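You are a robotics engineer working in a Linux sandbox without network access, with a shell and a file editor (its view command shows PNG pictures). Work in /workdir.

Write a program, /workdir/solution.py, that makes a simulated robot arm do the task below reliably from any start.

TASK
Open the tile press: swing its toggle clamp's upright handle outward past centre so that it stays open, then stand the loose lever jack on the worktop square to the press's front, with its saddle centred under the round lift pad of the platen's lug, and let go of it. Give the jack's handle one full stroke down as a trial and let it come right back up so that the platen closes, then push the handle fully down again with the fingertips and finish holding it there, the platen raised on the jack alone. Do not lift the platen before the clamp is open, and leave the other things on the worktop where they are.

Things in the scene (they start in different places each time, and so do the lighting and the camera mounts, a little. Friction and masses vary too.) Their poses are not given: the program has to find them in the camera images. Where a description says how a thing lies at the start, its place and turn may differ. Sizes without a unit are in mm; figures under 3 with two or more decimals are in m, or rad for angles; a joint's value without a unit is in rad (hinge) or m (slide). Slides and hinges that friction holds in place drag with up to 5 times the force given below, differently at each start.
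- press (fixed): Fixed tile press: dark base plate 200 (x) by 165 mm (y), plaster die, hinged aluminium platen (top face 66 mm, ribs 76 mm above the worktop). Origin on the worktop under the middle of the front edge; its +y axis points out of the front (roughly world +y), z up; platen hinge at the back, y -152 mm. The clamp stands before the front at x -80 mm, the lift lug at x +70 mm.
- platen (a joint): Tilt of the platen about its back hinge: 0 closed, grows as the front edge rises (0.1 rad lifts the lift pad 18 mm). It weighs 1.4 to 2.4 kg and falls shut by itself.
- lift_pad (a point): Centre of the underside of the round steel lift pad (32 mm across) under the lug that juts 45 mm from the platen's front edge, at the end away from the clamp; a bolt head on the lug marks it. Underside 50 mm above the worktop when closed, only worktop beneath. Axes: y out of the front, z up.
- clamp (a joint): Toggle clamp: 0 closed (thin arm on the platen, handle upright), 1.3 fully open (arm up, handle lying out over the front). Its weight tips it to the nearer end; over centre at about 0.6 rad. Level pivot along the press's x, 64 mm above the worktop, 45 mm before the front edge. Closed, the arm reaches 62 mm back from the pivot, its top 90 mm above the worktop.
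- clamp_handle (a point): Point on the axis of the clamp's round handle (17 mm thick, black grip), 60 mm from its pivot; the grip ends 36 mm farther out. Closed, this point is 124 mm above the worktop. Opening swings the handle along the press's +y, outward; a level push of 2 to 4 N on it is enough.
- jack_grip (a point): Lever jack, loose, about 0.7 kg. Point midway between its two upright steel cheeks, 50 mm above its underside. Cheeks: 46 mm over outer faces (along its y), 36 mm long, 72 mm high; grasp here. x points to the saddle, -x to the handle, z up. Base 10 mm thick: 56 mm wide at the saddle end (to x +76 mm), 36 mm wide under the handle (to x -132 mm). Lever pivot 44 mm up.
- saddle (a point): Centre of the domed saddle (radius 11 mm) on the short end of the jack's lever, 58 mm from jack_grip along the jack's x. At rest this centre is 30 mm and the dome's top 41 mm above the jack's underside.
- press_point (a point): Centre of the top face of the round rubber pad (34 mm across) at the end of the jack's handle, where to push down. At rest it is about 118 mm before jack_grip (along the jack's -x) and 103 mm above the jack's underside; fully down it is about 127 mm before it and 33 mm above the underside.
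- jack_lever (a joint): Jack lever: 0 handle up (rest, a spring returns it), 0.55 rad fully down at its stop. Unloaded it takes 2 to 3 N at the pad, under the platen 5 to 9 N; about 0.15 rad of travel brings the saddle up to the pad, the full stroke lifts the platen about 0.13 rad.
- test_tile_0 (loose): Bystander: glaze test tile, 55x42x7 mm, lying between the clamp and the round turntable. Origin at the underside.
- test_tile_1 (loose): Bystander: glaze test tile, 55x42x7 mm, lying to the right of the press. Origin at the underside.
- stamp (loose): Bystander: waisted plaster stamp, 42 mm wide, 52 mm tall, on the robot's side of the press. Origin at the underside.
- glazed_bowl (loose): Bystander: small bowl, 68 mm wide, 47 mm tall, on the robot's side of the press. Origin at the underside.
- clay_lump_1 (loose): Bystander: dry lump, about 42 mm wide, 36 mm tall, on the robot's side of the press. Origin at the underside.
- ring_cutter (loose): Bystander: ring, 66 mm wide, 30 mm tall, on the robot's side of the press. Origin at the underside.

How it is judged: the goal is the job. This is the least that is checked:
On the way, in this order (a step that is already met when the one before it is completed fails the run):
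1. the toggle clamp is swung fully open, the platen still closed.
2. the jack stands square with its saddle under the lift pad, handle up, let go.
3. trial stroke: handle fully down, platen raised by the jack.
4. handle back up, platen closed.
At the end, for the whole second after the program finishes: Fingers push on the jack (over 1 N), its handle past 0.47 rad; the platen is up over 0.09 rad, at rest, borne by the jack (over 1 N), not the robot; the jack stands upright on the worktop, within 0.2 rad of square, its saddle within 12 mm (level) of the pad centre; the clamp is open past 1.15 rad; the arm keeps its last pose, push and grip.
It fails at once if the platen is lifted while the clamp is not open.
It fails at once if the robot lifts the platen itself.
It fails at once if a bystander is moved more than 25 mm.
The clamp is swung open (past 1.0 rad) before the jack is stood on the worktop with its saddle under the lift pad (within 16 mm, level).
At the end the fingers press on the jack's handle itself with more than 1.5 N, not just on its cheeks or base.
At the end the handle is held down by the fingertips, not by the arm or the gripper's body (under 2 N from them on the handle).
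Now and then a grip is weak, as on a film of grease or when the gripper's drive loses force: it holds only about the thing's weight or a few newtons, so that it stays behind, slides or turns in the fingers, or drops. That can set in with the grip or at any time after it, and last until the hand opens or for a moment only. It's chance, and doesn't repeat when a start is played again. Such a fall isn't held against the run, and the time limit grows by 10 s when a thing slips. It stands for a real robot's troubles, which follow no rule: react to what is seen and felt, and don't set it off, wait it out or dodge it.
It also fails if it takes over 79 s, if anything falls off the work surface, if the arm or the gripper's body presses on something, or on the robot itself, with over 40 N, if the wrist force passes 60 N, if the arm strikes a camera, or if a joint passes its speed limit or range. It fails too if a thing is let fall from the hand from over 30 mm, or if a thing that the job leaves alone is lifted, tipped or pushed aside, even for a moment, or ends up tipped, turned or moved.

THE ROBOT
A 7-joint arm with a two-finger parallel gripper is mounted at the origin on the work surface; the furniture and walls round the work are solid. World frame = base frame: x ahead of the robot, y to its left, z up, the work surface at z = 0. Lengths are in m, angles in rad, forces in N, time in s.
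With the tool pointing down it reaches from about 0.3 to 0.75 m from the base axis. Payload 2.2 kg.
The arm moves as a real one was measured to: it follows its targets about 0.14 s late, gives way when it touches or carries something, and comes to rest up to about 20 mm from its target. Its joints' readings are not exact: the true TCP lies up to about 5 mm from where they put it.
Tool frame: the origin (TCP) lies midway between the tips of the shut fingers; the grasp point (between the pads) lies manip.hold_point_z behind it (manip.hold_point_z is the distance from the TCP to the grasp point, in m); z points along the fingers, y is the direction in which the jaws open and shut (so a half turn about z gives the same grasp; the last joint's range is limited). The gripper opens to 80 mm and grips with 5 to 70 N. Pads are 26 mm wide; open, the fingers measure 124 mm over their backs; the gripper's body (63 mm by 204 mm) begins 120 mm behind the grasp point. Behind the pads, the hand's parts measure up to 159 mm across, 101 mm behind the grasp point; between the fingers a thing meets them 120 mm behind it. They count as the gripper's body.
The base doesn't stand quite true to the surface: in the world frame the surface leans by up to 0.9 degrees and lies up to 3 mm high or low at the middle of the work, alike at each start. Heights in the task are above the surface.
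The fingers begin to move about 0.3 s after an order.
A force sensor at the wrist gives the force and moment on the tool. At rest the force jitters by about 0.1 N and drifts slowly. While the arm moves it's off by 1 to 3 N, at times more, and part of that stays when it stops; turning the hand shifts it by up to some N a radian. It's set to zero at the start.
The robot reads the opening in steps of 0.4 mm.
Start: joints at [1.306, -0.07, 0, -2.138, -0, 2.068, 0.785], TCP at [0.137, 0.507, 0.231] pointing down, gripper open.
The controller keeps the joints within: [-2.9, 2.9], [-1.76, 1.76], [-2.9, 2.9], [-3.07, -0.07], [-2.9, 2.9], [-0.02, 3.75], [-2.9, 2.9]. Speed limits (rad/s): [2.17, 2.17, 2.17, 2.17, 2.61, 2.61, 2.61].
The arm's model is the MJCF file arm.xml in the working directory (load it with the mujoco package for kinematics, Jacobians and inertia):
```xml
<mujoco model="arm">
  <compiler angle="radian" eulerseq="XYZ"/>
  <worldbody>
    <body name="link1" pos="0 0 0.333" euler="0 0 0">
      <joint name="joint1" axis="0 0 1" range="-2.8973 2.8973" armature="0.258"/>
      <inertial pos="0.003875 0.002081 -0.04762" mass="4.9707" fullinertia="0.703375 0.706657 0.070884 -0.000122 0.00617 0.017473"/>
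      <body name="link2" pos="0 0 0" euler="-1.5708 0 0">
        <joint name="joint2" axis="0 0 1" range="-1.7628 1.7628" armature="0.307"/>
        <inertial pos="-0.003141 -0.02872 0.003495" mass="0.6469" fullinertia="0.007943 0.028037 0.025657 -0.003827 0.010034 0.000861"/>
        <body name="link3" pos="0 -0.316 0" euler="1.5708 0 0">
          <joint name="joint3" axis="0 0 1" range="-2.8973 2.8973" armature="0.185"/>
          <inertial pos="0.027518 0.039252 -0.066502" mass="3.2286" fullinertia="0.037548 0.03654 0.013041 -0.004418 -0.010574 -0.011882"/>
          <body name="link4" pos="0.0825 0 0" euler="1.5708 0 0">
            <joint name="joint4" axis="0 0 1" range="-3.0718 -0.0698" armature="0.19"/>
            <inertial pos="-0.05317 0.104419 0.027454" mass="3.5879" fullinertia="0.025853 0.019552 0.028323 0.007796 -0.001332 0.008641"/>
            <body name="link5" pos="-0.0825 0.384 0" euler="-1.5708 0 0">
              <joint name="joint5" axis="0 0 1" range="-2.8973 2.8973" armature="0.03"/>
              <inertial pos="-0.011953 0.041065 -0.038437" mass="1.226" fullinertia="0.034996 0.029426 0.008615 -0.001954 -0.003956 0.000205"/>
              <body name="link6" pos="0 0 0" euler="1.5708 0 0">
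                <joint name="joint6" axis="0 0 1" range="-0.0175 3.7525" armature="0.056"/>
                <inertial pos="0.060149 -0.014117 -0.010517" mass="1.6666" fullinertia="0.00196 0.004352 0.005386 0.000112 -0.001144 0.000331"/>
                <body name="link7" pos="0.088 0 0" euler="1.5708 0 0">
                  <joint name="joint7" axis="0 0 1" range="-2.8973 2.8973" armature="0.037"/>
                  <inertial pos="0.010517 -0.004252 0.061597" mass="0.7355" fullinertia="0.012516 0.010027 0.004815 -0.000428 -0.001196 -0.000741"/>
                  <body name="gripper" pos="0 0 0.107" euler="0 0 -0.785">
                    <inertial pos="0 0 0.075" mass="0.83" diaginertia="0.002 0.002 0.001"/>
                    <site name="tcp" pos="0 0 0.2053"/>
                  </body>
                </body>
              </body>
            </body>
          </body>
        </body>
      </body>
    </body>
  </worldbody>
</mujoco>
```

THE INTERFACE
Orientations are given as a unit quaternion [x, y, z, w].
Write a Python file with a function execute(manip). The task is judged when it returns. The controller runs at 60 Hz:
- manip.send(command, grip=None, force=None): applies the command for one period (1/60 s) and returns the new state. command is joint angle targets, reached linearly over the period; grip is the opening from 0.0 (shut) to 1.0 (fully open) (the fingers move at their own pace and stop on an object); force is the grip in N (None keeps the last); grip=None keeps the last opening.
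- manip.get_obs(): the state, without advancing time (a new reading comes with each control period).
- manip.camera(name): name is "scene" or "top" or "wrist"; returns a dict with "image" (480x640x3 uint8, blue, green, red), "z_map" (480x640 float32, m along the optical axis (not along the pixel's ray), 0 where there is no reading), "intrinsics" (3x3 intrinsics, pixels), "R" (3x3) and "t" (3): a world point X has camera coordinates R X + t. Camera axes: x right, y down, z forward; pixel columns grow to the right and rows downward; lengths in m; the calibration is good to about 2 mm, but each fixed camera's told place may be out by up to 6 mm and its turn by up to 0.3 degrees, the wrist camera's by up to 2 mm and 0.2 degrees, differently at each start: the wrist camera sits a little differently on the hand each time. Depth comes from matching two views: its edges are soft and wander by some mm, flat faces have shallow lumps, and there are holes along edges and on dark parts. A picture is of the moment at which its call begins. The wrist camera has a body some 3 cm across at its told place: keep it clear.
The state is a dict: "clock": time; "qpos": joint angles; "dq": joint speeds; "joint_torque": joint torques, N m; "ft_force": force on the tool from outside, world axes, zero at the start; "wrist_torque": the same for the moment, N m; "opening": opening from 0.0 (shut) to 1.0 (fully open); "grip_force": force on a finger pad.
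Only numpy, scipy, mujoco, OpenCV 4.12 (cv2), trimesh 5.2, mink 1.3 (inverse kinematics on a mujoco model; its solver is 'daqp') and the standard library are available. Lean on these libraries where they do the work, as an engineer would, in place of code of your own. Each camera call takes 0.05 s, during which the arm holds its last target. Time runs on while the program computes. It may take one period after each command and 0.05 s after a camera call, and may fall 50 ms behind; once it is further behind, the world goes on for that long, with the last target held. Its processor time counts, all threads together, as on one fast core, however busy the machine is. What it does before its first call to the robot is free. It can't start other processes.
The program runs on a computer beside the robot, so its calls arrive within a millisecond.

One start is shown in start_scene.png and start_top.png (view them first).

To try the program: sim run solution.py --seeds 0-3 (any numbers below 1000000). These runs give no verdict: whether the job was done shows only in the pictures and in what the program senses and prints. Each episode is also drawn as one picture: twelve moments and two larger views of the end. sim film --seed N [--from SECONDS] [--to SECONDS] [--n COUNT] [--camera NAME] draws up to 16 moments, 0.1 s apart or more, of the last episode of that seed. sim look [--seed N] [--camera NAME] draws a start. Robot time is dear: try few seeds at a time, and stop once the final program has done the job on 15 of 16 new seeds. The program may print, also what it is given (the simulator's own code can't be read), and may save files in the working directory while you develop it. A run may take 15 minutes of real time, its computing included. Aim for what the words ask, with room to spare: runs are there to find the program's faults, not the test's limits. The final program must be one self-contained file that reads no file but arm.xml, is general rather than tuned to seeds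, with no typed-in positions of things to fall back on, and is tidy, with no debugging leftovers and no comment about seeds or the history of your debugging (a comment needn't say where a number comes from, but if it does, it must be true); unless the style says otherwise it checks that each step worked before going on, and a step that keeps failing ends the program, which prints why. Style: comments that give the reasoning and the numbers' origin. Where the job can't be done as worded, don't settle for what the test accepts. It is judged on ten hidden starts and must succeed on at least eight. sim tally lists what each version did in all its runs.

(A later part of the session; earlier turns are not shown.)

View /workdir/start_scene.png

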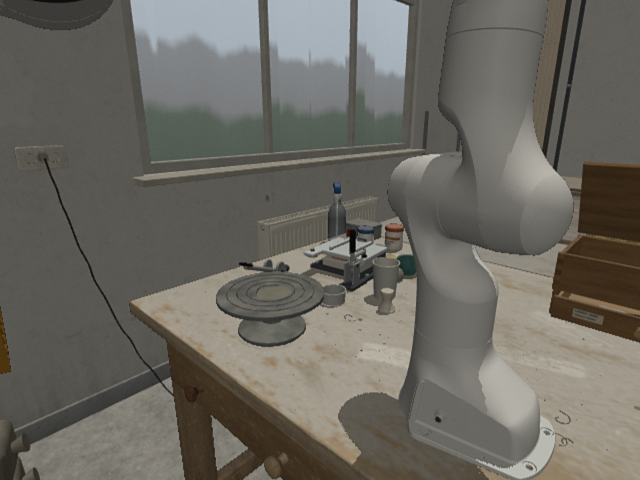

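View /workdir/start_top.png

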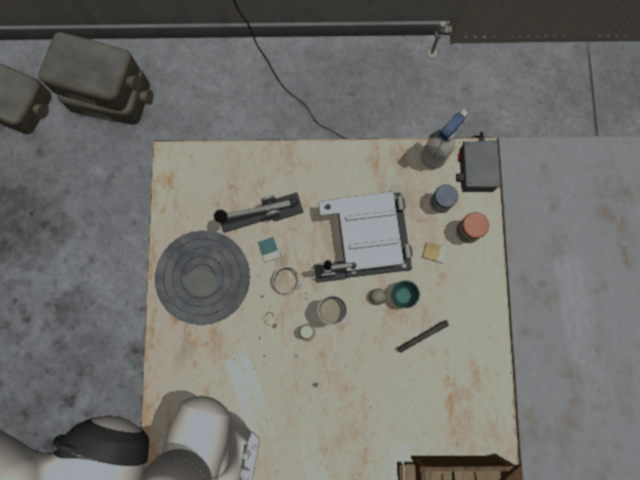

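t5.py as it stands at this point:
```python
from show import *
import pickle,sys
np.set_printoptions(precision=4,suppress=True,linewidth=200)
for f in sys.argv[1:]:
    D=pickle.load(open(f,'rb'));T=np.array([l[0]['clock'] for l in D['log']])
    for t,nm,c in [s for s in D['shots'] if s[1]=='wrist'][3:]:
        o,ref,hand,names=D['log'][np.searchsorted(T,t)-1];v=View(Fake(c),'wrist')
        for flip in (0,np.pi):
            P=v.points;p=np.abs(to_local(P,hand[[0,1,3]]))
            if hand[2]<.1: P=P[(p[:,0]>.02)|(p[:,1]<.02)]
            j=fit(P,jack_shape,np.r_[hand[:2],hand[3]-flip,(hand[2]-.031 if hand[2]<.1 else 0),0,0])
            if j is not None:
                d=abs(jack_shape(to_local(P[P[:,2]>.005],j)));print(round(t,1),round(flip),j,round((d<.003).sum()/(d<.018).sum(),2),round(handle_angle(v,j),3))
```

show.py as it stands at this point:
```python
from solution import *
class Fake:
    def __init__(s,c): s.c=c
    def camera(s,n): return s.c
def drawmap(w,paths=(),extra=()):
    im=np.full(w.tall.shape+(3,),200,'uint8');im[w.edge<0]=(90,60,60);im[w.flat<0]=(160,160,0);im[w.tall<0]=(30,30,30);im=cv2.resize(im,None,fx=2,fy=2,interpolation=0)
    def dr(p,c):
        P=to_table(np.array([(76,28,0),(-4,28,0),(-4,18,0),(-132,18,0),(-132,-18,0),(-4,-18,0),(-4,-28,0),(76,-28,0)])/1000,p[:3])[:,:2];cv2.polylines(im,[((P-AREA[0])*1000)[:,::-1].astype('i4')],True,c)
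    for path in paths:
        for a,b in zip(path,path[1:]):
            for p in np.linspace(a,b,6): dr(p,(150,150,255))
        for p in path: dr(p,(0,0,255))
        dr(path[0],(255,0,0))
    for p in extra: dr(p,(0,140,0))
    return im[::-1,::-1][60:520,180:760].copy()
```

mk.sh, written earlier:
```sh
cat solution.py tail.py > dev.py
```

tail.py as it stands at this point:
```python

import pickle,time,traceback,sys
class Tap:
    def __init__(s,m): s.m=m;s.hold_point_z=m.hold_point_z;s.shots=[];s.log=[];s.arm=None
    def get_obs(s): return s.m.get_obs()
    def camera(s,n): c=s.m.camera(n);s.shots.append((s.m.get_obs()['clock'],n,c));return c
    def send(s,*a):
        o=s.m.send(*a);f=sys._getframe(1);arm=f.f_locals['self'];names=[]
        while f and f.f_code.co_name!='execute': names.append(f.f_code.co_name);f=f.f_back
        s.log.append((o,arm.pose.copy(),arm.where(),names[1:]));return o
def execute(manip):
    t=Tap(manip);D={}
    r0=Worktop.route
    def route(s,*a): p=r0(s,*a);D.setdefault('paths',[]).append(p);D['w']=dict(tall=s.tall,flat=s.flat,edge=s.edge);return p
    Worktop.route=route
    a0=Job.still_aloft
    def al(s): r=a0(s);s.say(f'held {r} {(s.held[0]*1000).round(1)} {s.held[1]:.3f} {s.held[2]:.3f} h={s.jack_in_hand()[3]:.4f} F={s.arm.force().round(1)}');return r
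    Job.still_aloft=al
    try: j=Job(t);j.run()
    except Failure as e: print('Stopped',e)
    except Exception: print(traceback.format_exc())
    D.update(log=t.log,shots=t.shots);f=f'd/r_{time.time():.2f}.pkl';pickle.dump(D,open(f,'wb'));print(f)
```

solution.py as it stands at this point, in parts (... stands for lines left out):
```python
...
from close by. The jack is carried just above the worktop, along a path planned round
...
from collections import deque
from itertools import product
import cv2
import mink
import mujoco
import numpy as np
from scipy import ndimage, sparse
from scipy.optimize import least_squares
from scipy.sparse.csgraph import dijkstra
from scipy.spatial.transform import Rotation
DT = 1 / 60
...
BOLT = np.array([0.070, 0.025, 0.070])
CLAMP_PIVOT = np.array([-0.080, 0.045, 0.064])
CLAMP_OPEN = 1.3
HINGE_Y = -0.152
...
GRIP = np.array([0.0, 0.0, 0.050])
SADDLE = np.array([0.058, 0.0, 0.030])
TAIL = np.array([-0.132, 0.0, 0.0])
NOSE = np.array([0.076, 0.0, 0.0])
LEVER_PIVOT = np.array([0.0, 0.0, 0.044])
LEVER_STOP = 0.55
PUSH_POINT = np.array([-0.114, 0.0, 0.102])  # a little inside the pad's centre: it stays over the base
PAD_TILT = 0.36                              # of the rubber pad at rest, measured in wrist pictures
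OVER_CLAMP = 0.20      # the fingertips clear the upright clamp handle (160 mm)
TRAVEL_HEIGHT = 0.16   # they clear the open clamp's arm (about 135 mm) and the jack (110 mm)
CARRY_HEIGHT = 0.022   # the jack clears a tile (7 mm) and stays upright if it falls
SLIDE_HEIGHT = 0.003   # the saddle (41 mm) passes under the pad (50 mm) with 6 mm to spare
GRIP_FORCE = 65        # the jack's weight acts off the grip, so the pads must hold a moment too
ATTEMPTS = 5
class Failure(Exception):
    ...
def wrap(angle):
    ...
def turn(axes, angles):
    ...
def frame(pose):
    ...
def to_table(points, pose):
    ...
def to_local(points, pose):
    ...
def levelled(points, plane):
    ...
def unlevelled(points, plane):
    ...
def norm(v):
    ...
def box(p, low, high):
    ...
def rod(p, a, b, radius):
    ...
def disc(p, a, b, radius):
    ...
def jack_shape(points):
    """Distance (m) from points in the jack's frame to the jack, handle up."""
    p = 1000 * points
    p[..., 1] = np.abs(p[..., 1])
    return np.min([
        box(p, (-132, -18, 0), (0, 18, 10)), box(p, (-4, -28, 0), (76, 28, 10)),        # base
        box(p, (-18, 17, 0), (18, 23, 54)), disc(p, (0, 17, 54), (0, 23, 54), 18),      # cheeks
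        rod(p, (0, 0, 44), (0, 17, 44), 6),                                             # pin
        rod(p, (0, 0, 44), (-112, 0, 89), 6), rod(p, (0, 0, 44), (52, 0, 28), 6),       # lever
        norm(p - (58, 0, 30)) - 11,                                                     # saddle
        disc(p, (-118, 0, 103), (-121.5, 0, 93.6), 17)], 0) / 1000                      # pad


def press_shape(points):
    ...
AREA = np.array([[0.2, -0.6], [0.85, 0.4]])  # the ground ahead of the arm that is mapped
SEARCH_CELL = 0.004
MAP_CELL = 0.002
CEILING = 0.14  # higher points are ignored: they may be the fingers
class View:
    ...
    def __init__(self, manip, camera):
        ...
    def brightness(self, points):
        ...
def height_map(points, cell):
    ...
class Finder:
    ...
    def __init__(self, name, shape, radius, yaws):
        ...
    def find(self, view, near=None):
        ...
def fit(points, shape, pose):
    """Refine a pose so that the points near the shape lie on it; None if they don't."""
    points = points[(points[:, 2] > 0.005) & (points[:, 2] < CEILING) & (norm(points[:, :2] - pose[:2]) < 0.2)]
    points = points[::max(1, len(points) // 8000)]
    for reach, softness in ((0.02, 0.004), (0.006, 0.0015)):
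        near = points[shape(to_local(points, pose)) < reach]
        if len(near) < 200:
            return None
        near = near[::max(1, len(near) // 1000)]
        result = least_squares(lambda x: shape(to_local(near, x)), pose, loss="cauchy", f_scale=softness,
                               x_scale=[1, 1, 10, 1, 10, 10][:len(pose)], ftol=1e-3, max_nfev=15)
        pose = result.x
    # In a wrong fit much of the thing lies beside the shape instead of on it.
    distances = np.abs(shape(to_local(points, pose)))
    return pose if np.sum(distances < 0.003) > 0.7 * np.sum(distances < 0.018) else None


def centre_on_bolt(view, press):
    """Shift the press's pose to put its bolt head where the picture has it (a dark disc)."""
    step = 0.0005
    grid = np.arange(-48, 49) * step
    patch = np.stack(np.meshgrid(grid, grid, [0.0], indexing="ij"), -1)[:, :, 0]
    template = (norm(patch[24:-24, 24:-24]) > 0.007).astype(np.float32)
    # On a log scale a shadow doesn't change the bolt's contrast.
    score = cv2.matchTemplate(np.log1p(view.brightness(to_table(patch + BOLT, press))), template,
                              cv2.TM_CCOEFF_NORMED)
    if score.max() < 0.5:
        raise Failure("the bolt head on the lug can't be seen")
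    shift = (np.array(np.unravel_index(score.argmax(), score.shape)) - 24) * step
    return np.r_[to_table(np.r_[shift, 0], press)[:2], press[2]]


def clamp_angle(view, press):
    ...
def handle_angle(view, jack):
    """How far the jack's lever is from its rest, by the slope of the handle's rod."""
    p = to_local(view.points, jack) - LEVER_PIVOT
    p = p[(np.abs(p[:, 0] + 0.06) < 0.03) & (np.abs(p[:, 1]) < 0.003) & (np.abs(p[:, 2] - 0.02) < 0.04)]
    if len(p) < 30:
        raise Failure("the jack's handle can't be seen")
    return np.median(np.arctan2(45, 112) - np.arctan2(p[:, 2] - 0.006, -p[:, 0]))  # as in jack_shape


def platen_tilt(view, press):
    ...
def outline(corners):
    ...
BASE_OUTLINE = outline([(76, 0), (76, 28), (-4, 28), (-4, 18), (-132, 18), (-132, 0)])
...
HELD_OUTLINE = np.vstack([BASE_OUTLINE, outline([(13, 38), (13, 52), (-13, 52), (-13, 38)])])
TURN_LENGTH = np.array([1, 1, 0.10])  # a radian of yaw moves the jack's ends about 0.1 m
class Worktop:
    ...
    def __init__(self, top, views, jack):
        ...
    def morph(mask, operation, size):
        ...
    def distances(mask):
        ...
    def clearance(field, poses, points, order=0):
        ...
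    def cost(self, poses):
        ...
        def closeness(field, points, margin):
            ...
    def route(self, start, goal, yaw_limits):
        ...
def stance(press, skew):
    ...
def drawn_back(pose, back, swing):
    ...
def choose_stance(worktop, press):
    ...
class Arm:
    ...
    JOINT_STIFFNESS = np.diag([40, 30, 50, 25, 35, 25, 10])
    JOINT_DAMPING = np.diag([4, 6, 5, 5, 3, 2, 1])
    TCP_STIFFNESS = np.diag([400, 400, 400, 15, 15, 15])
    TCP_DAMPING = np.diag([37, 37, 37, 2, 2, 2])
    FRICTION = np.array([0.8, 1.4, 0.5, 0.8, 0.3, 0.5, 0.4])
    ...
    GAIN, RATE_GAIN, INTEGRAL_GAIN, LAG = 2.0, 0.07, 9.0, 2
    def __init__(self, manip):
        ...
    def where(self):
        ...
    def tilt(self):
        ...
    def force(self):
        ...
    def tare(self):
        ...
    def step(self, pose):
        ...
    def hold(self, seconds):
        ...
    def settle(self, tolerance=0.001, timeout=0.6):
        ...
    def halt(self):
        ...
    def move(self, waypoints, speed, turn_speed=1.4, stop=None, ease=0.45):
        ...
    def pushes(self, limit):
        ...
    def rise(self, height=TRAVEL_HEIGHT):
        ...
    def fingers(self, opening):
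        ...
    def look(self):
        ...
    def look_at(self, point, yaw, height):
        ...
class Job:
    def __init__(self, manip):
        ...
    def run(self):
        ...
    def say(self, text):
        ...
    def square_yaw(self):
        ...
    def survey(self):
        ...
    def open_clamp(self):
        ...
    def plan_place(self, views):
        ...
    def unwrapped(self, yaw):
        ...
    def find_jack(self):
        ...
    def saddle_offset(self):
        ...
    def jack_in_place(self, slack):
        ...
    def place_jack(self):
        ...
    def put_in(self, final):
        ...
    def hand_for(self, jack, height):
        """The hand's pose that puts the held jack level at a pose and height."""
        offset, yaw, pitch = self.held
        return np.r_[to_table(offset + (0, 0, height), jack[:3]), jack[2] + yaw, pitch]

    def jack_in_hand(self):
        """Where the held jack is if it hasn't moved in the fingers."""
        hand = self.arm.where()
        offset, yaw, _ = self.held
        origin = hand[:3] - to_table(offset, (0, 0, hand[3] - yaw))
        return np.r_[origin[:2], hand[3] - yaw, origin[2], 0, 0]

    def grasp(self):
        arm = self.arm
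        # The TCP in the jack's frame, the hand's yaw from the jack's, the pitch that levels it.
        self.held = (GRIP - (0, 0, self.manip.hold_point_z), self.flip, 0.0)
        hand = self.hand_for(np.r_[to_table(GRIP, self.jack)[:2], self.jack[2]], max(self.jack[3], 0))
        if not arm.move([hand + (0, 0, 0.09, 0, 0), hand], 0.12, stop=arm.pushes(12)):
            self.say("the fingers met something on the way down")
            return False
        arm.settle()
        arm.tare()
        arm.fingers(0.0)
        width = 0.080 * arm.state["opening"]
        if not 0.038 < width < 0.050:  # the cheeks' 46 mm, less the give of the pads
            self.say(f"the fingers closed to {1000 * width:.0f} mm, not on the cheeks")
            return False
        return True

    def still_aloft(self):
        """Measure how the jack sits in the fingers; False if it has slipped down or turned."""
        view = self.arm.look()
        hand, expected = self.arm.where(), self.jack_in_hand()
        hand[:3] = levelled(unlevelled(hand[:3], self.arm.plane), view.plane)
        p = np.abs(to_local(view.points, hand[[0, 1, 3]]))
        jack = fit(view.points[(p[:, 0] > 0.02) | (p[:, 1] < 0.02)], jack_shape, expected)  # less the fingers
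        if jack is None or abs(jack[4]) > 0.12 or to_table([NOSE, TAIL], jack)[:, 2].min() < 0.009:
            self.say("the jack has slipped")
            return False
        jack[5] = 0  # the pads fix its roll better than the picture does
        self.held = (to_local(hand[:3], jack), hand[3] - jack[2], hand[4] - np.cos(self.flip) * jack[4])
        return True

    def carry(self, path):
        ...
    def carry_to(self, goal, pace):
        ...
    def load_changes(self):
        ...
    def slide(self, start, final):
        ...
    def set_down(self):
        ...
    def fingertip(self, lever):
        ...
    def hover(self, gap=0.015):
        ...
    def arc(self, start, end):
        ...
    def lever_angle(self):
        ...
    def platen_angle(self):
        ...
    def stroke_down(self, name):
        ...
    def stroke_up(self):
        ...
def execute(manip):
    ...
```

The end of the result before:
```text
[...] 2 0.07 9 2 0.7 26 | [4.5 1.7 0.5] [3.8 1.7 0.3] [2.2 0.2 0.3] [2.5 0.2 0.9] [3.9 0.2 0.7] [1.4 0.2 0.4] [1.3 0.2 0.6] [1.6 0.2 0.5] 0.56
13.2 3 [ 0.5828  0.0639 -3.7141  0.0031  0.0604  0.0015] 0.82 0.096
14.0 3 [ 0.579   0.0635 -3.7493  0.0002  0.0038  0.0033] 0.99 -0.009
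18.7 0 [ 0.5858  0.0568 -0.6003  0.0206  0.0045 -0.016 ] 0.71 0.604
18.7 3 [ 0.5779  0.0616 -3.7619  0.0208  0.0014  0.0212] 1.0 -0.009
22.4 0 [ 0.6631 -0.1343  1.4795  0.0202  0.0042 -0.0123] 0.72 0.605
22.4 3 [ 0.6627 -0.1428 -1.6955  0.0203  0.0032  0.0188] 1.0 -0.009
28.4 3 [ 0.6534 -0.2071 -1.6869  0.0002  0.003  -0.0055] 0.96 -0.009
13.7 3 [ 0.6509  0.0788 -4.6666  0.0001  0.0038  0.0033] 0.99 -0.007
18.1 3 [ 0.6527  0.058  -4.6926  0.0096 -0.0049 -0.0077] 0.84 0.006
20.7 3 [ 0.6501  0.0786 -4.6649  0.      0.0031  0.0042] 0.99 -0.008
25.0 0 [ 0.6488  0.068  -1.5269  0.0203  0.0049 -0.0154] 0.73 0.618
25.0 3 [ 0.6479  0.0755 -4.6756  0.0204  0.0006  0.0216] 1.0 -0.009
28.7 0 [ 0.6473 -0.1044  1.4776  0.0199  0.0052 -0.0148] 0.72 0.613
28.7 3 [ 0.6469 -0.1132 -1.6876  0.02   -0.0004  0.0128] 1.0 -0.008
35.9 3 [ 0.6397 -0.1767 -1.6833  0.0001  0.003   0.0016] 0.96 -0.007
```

```bash
cd /workdir; cat > ed.py <<'E'
s=open('solution.py').read()
def rep(a,b):
    global s
    assert s.count(a)==1,(s.count(a),a)
    s=s.replace(a,b)
def between(a,b,new):
    global s
    i=s.index(a);j=s.index(b,i);s=s[:i]+new+s[j:]
def save(): open('solution.py','w').write(s)
E
python - <<'E'
exec(open('ed.py').read())
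rep("(-112, 0, 89)","(-112, 0, 90)");rep("arctan2(45, 112)","arctan2(46, 112)")
between("    for reach, softness in","\n\ndef centre_on_bolt",'''    # First only x, y and yaw: a far-off start could otherwise be made up for by tilting.
    for free, reach, softness in ((3, 0.025, 0.005), (len(pose), 0.012, 0.003), (len(pose), 0.006, 0.0015)):
        near = points[shape(to_local(points, pose)) < reach]
        if len(near) < 200:
            return None
        near, fixed = near[::max(1, len(near) // 800)], pose[free:]
        result = least_squares(lambda x: shape(to_local(near, np.r_[x, fixed])), pose[:free], loss="cauchy",
                               f_scale=softness, x_scale=[1, 1, 10, 1, 10, 10][:free], ftol=1e-3, max_nfev=15)
        pose = np.r_[result.x, fixed]
    # In a wrong fit part of the thing lies beside the shape instead of on it.
    distances = np.abs(shape(to_local(points, pose)))
    return pose if np.sum(distances < 0.003) > 0.87 * np.sum(distances < 0.018) else None
''')
rep('''jack_shape, expected)  # less the fingers''','''jack_shape, expected[:5])''')
rep('''        p = np.abs(to_local(view.points, hand[[0, 1, 3]]))
''','''        # The fingers are left out of the fit; so is the jack's roll, which the pads fix.
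        p = np.abs(to_local(view.points, hand[[0, 1, 3]]))
''')
rep("min() < 0.009:","min() < 0.012:")
rep('''        jack[5] = 0  # the pads fix its roll better than the picture does
''','')
rep("(to_local(hand[:3], jack), hand[3] - jack[2], hand[4]","(to_local(hand[:3], jack), hand[4]")
rep("offset, yaw, pitch = self.held","offset, pitch = self.held");rep("jack[2] + yaw, pitch]","jack[2] + self.flip, pitch]")
rep('''        offset, yaw, _ = self.held
        origin = hand[:3] - to_table(offset, (0, 0, hand[3] - yaw))
        return np.r_[origin[:2], hand[3] - yaw, origin[2], 0, 0]''','''        yaw = hand[3] - self.flip
        origin = hand[:3] - to_table(self.held[0], (0, 0, yaw))
        return np.r_[origin[:2], yaw, origin[2], 0, 0]''')
rep("# The TCP in the jack's frame, the hand's yaw from the jack's, the pitch that levels it.","# How the jack is held: the TCP in the jack's frame, and the hand's pitch that levels it.")
rep("hold_point_z), self.flip, 0.0)","hold_point_z), 0.0)")
save()
t=open('tail.py').read().replace(" {s.held[2]:.3f}","");open('tail.py','w').write(t)
E
sed -i 's/j=fit(P,jack_shape,\(.*\),0,0\])/j=fit(P,jack_shape,\1,0,0][:5 if hand[2]<.1 else 6])/' t5.py; python t5.py d/r_1799216942.67.pkl d/r_1799216962.29.pkl
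cat > t6.py <<'E'
from show import *
import pickle,sys,glob,time
np.set_printoptions(precision=4,suppress=True,linewidth=200)
pf = Finder("press", press_shape, 0.21, np.radians(np.arange(-30, 31, 3)))
for f in sorted(glob.glob('d/r_*')):
    S=pickle.load(open(f,'rb'))['shots'];p=pf.find(View(Fake(S[0][2]),'top'));v=View(Fake(S[2][2]),'wrist');t=time.time();j=fit(v.points,press_shape,p);t=time.time()-t
    P=v.points[(v.points[:,2]>.005)&(v.points[:,2]<CEILING)&(norm(v.points[:,:2]-p[:2])<.2)];d=abs(press_shape(to_local(P,p if j is None else j)));print(p,j,(d<.003).sum()/(d<.018).sum(),t)
E
python t6.py
```

```text
13.2 3 [ 0.5793  0.0635 -3.749   0.0002  0.0035  0.0006] 0.99 -0.009
14.0 3 [ 0.5795  0.0634 -3.7569  0.0002  0.0035  0.0061] 0.99 -0.005
18.7 3 [ 0.5787  0.0624 -3.7594  0.0207 -0.0023] 1.0 -0.009
22.4 3 [ 0.6617 -0.1427 -1.6907  0.0202 -0.0007] 1.0 -0.007
28.4 3 [ 0.6534 -0.2068 -1.686   0.0001  0.0024 -0.0056] 0.96 -0.004
13.7 3 [ 0.6513  0.0785 -4.6694  0.0001  0.0018 -0.0013] 0.99 -0.003
18.1 3 [ 0.6508  0.0792 -4.6522  0.0102  0.0042] 0.92 0.162
20.7 3 [ 0.65    0.0784 -4.6675  0.0001  0.0021  0.0021] 0.99 -0.002
25.0 3 [ 0.649   0.0757 -4.6692  0.0202 -0.0036] 1.0 -0.008
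28.7 3 [ 0.6461 -0.1131 -1.6874  0.0199 -0.0029] 1.0 -0.005
35.9 3 [ 0.6402 -0.1764 -1.6885  0.0001  0.0026  0.0076] 0.96 -0.002
[ 0.578  -0.29   -0.1047] [ 0.5724 -0.285  -0.1211] 0.9868435172665422 0.1342179775238037
[ 0.554  -0.262  -0.1571] [ 0.5608 -0.2551 -0.1176] 0.9856023713741267 0.14250493049621582
```

```bash
cd /workdir; python - <<'E'
exec(open('ed.py').read())
rep('''    """Distance (m) from points in the jack's frame to the jack, handle up."""''','''    """Distance (m) from points in the jack's frame to the jack, handle up.

    The base goes on downward, or a fit could lay the shape's underside on the real top face.
    """''')
rep("box(p, (-132, -18, 0), (0, 18, 10)), box(p, (-4, -28, 0), (76, 28, 10)),        # base","box(p, (-132, -18, -40), (0, 18, 10)), box(p, (-4, -28, -40), (76, 28, 10)),    # base")
save()
E
python t5.py d/r_1799216942.67.pkl d/r_1799216962.29.pkl; sh mk.sh; sim run dev.py --seeds 7,8,23,24
```

```text
13.2 3 [ 0.5793  0.0635 -3.749   0.0002  0.0035  0.0006] 0.99 -0.009
14.0 3 [ 0.5795  0.0634 -3.7569  0.0002  0.0035  0.0061] 0.99 -0.005
18.7 3 [ 0.5784  0.0626 -3.7583  0.0207 -0.0031] 1.0 -0.007
22.4 3 [ 0.6618 -0.1427 -1.6894  0.0202 -0.0014] 1.0 -0.008
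28.4 3 [ 0.6534 -0.2068 -1.686   0.0001  0.0024 -0.0056] 0.96 -0.004
13.7 3 [ 0.6513  0.0785 -4.6694  0.0001  0.0018 -0.0013] 0.99 -0.003
20.7 3 [ 0.65    0.0784 -4.6675  0.0001  0.0021  0.0021] 0.99 -0.002
25.0 3 [ 0.6489  0.0757 -4.6681  0.0202 -0.0035] 1.0 -0.008
28.7 3 [ 0.646  -0.1127 -1.6895  0.0199 -0.0031] 1.0 -0.007
35.9 3 [ 0.6402 -0.1764 -1.6885  0.0001  0.0026  0.0076] 0.96 -0.002
seed 7: ran (45.64 s, 2.54 s of it while the program computed)
  peaks (forces smoothed over 0.04 s; joint_speed as a share of its limit): {'wrist_N': 12.29, 'joint_speed': 0.55}
  printed:
      9.5 s  clamp at 1.30 rad
     14.0 s  something lies at the jack's place: it will stand -0.16 rad from square
     17.8 s  held True [ 1.2 -1.4 31.6] 0.000 h=0.0219 F=[ 0.  -0.  -6.7]
     18.6 s  held True [ 1.1 -1.5 31.6] -0.001 h=0.0212 F=[-0.1 -0.1 -6.6]
     19.6 s  held True [ 1.2 -1.5 31.6] -0.004 h=0.0223 F=[-0.  -0.1 -6.7]
     20.8 s  held True [ 1.3 -1.3 31.6] -0.002 h=0.0223 F=[-0.3 -0.2 -6.5]
     22.8 s  held True [ 1.2 -1.3 31.7] 0.003 h=0.0222 F=[-0.4 -0.3 -6.6]
     24.1 s  held True [ 1.1 -1.4 31.7] -0.002 h=0.0218 F=[-0.8 -0.2 -6.7]
     24.9 s  held True [ 1.1 -1.5 31.7] -0.002 h=0.0220 F=[-0.3 -0.4 -6.5]
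     30.9 s  jack let go: saddle 5.3 mm from the pad's centre, -0.159 rad from square
     36.2 s  trial stroke: handle at 0.59 rad under 11.1 N, platen at 0.13 rad
     39.3 s  let up: handle at -0.01 rad, platen at -0.00 rad
     44.2 s  final stroke: handle at 0.58 rad under 11.1 N, platen at 0.12 rad
    d/r_1799217424.05.pkl
seed 8: ran (52.31 s, 2.59 s of it while the program computed)
  peaks (forces smoothed over 0.04 s; joint_speed as a share of its limit): {'wrist_N': 12.92, 'joint_speed': 0.57}
  printed:
      9.5 s  clamp at 1.30 rad
     16.2 s  the jack has slipped
     16.2 s  held False [ 0.   0.  31.1] 0.000 h=0.0218 F=[-0.6  0.1 -3.6]
     22.6 s  the jack has slipped
     22.6 s  held False [ 0.   0.  31.1] 0.000 h=0.0216 F=[ 0.7  0.1 -2. ]
     28.7 s  held True [-1.5  1.5 31.8] -0.001 h=0.0217 F=[-0.   0.1 -6.8]
     29.5 s  held True [-1.6  1.4 31.8] -0.004 h=0.0210 F=[ 0.  -0.2 -6.8]
     30.6 s  held True [-1.4  1.5 31.8] -0.003 h=0.0222 F=[ 0.6 -0.1 -6.8]
     36.6 s  jack let go: saddle 1.7 mm from the pad's centre, -0.002 rad from square
     42.1 s  trial stroke: handle at 0.61 rad under 12.0 N, platen at 0.13 rad
     45.4 s  let up: handle at -0.01 rad, platen at 0.00 rad
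     50.9 s  final stroke: handle at 0.61 rad under 12.0 N, platen at 0.13 rad
    d/r_1799217469.07.pkl
seed 23: ran (44.33 s, 1.97 s of it while the program computed)
  peaks (forces smoothed over 0.04 s; joint_speed as a share of its limit): {'wrist_N': 14.2, 'joint_speed': 0.56}
  printed:
      9.6 s  clamp at 1.30 rad
     18.1 s  held True [ 1.5 -0.6 31.6] 0.001 h=0.0216 F=[-0.1  0.1 -7.6]
     19.0 s  held True [ 1.6 -0.7 31.6] -0.000 h=0.0221 F=[ 0.3 -0.  -7.4]
     20.3 s  held True [ 1.5 -0.7 31.6] 0.002 h=0.0218 F=[-0.2 -0.7 -7.6]
     22.7 s  held True [ 1.6 -0.7 31.6] 0.004 h=0.0219 F=[-1.3 -0.4 -7.5]
     29.3 s  jack let go: saddle 2.1 mm from the pad's centre, +0.003 rad from square
     34.7 s  trial stroke: handle at 0.61 rad under 12.6 N, platen at 0.10 rad
     37.9 s  let up: handle at -0.01 rad, platen at -0.02 rad
     42.9 s  final stroke: handle at 0.60 rad under 13.1 N, platen at 0.11 rad
    d/r_1799217416.40.pkl
seed 24: ran (44.46 s, 2.27 s of it while the program computed)
  peaks (forces smoothed over 0.04 s; joint_speed as a share of its limit): {'wrist_N': 12.58, 'joint_speed': 0.58}
  printed:
      9.4 s  clamp at 1.30 rad
     14.4 s  something lies at the jack's place: it will stand -0.06 rad from square
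     18.2 s  held True [ 1.7 -2.4 32. ] 0.001 h=0.0214 F=[-0.2  0.4 -7.7]
     19.8 s  held True [ 1.7 -2.4 32.1] -0.003 h=0.0223 F=[-0.3  0.4 -7.6]
     20.9 s  held True [ 1.7 -2.5 32.2] -0.002 h=0.0221 F=[ 0.2  0.5 -7.7]
     22.9 s  held True [ 1.5 -2.3 32.2] -0.003 h=0.0216 F=[ 0.6  0.4 -7.6]
     23.7 s  held True [ 1.6 -2.3 32.1] -0.001 h=0.0218 F=[ 0.7  0.5 -7.4]
     29.7 s  jack let go: saddle 4.3 mm from the pad's centre, -0.057 rad from square
     35.0 s  trial stroke: handle at 0.58 rad under 11.9 N, platen at 0.14 rad
     38.0 s  let up: handle at -0.01 rad, platen at 0.02 rad
     43.0 s  final stroke: handle at 0.58 rad under 11.5 N, platen at 0.14 rad
    d/r_1799217421.24.pkl
seed 7 drawn, picture: /workdir/pics/film_34_7.png
seed 8 drawn, picture: /workdir/pics/film_34_8.png
seed 23 drawn, picture: /workdir/pics/film_34_23.png
seed 24 drawn, picture: /workdir/pics/film_34_24.png
4 run
```

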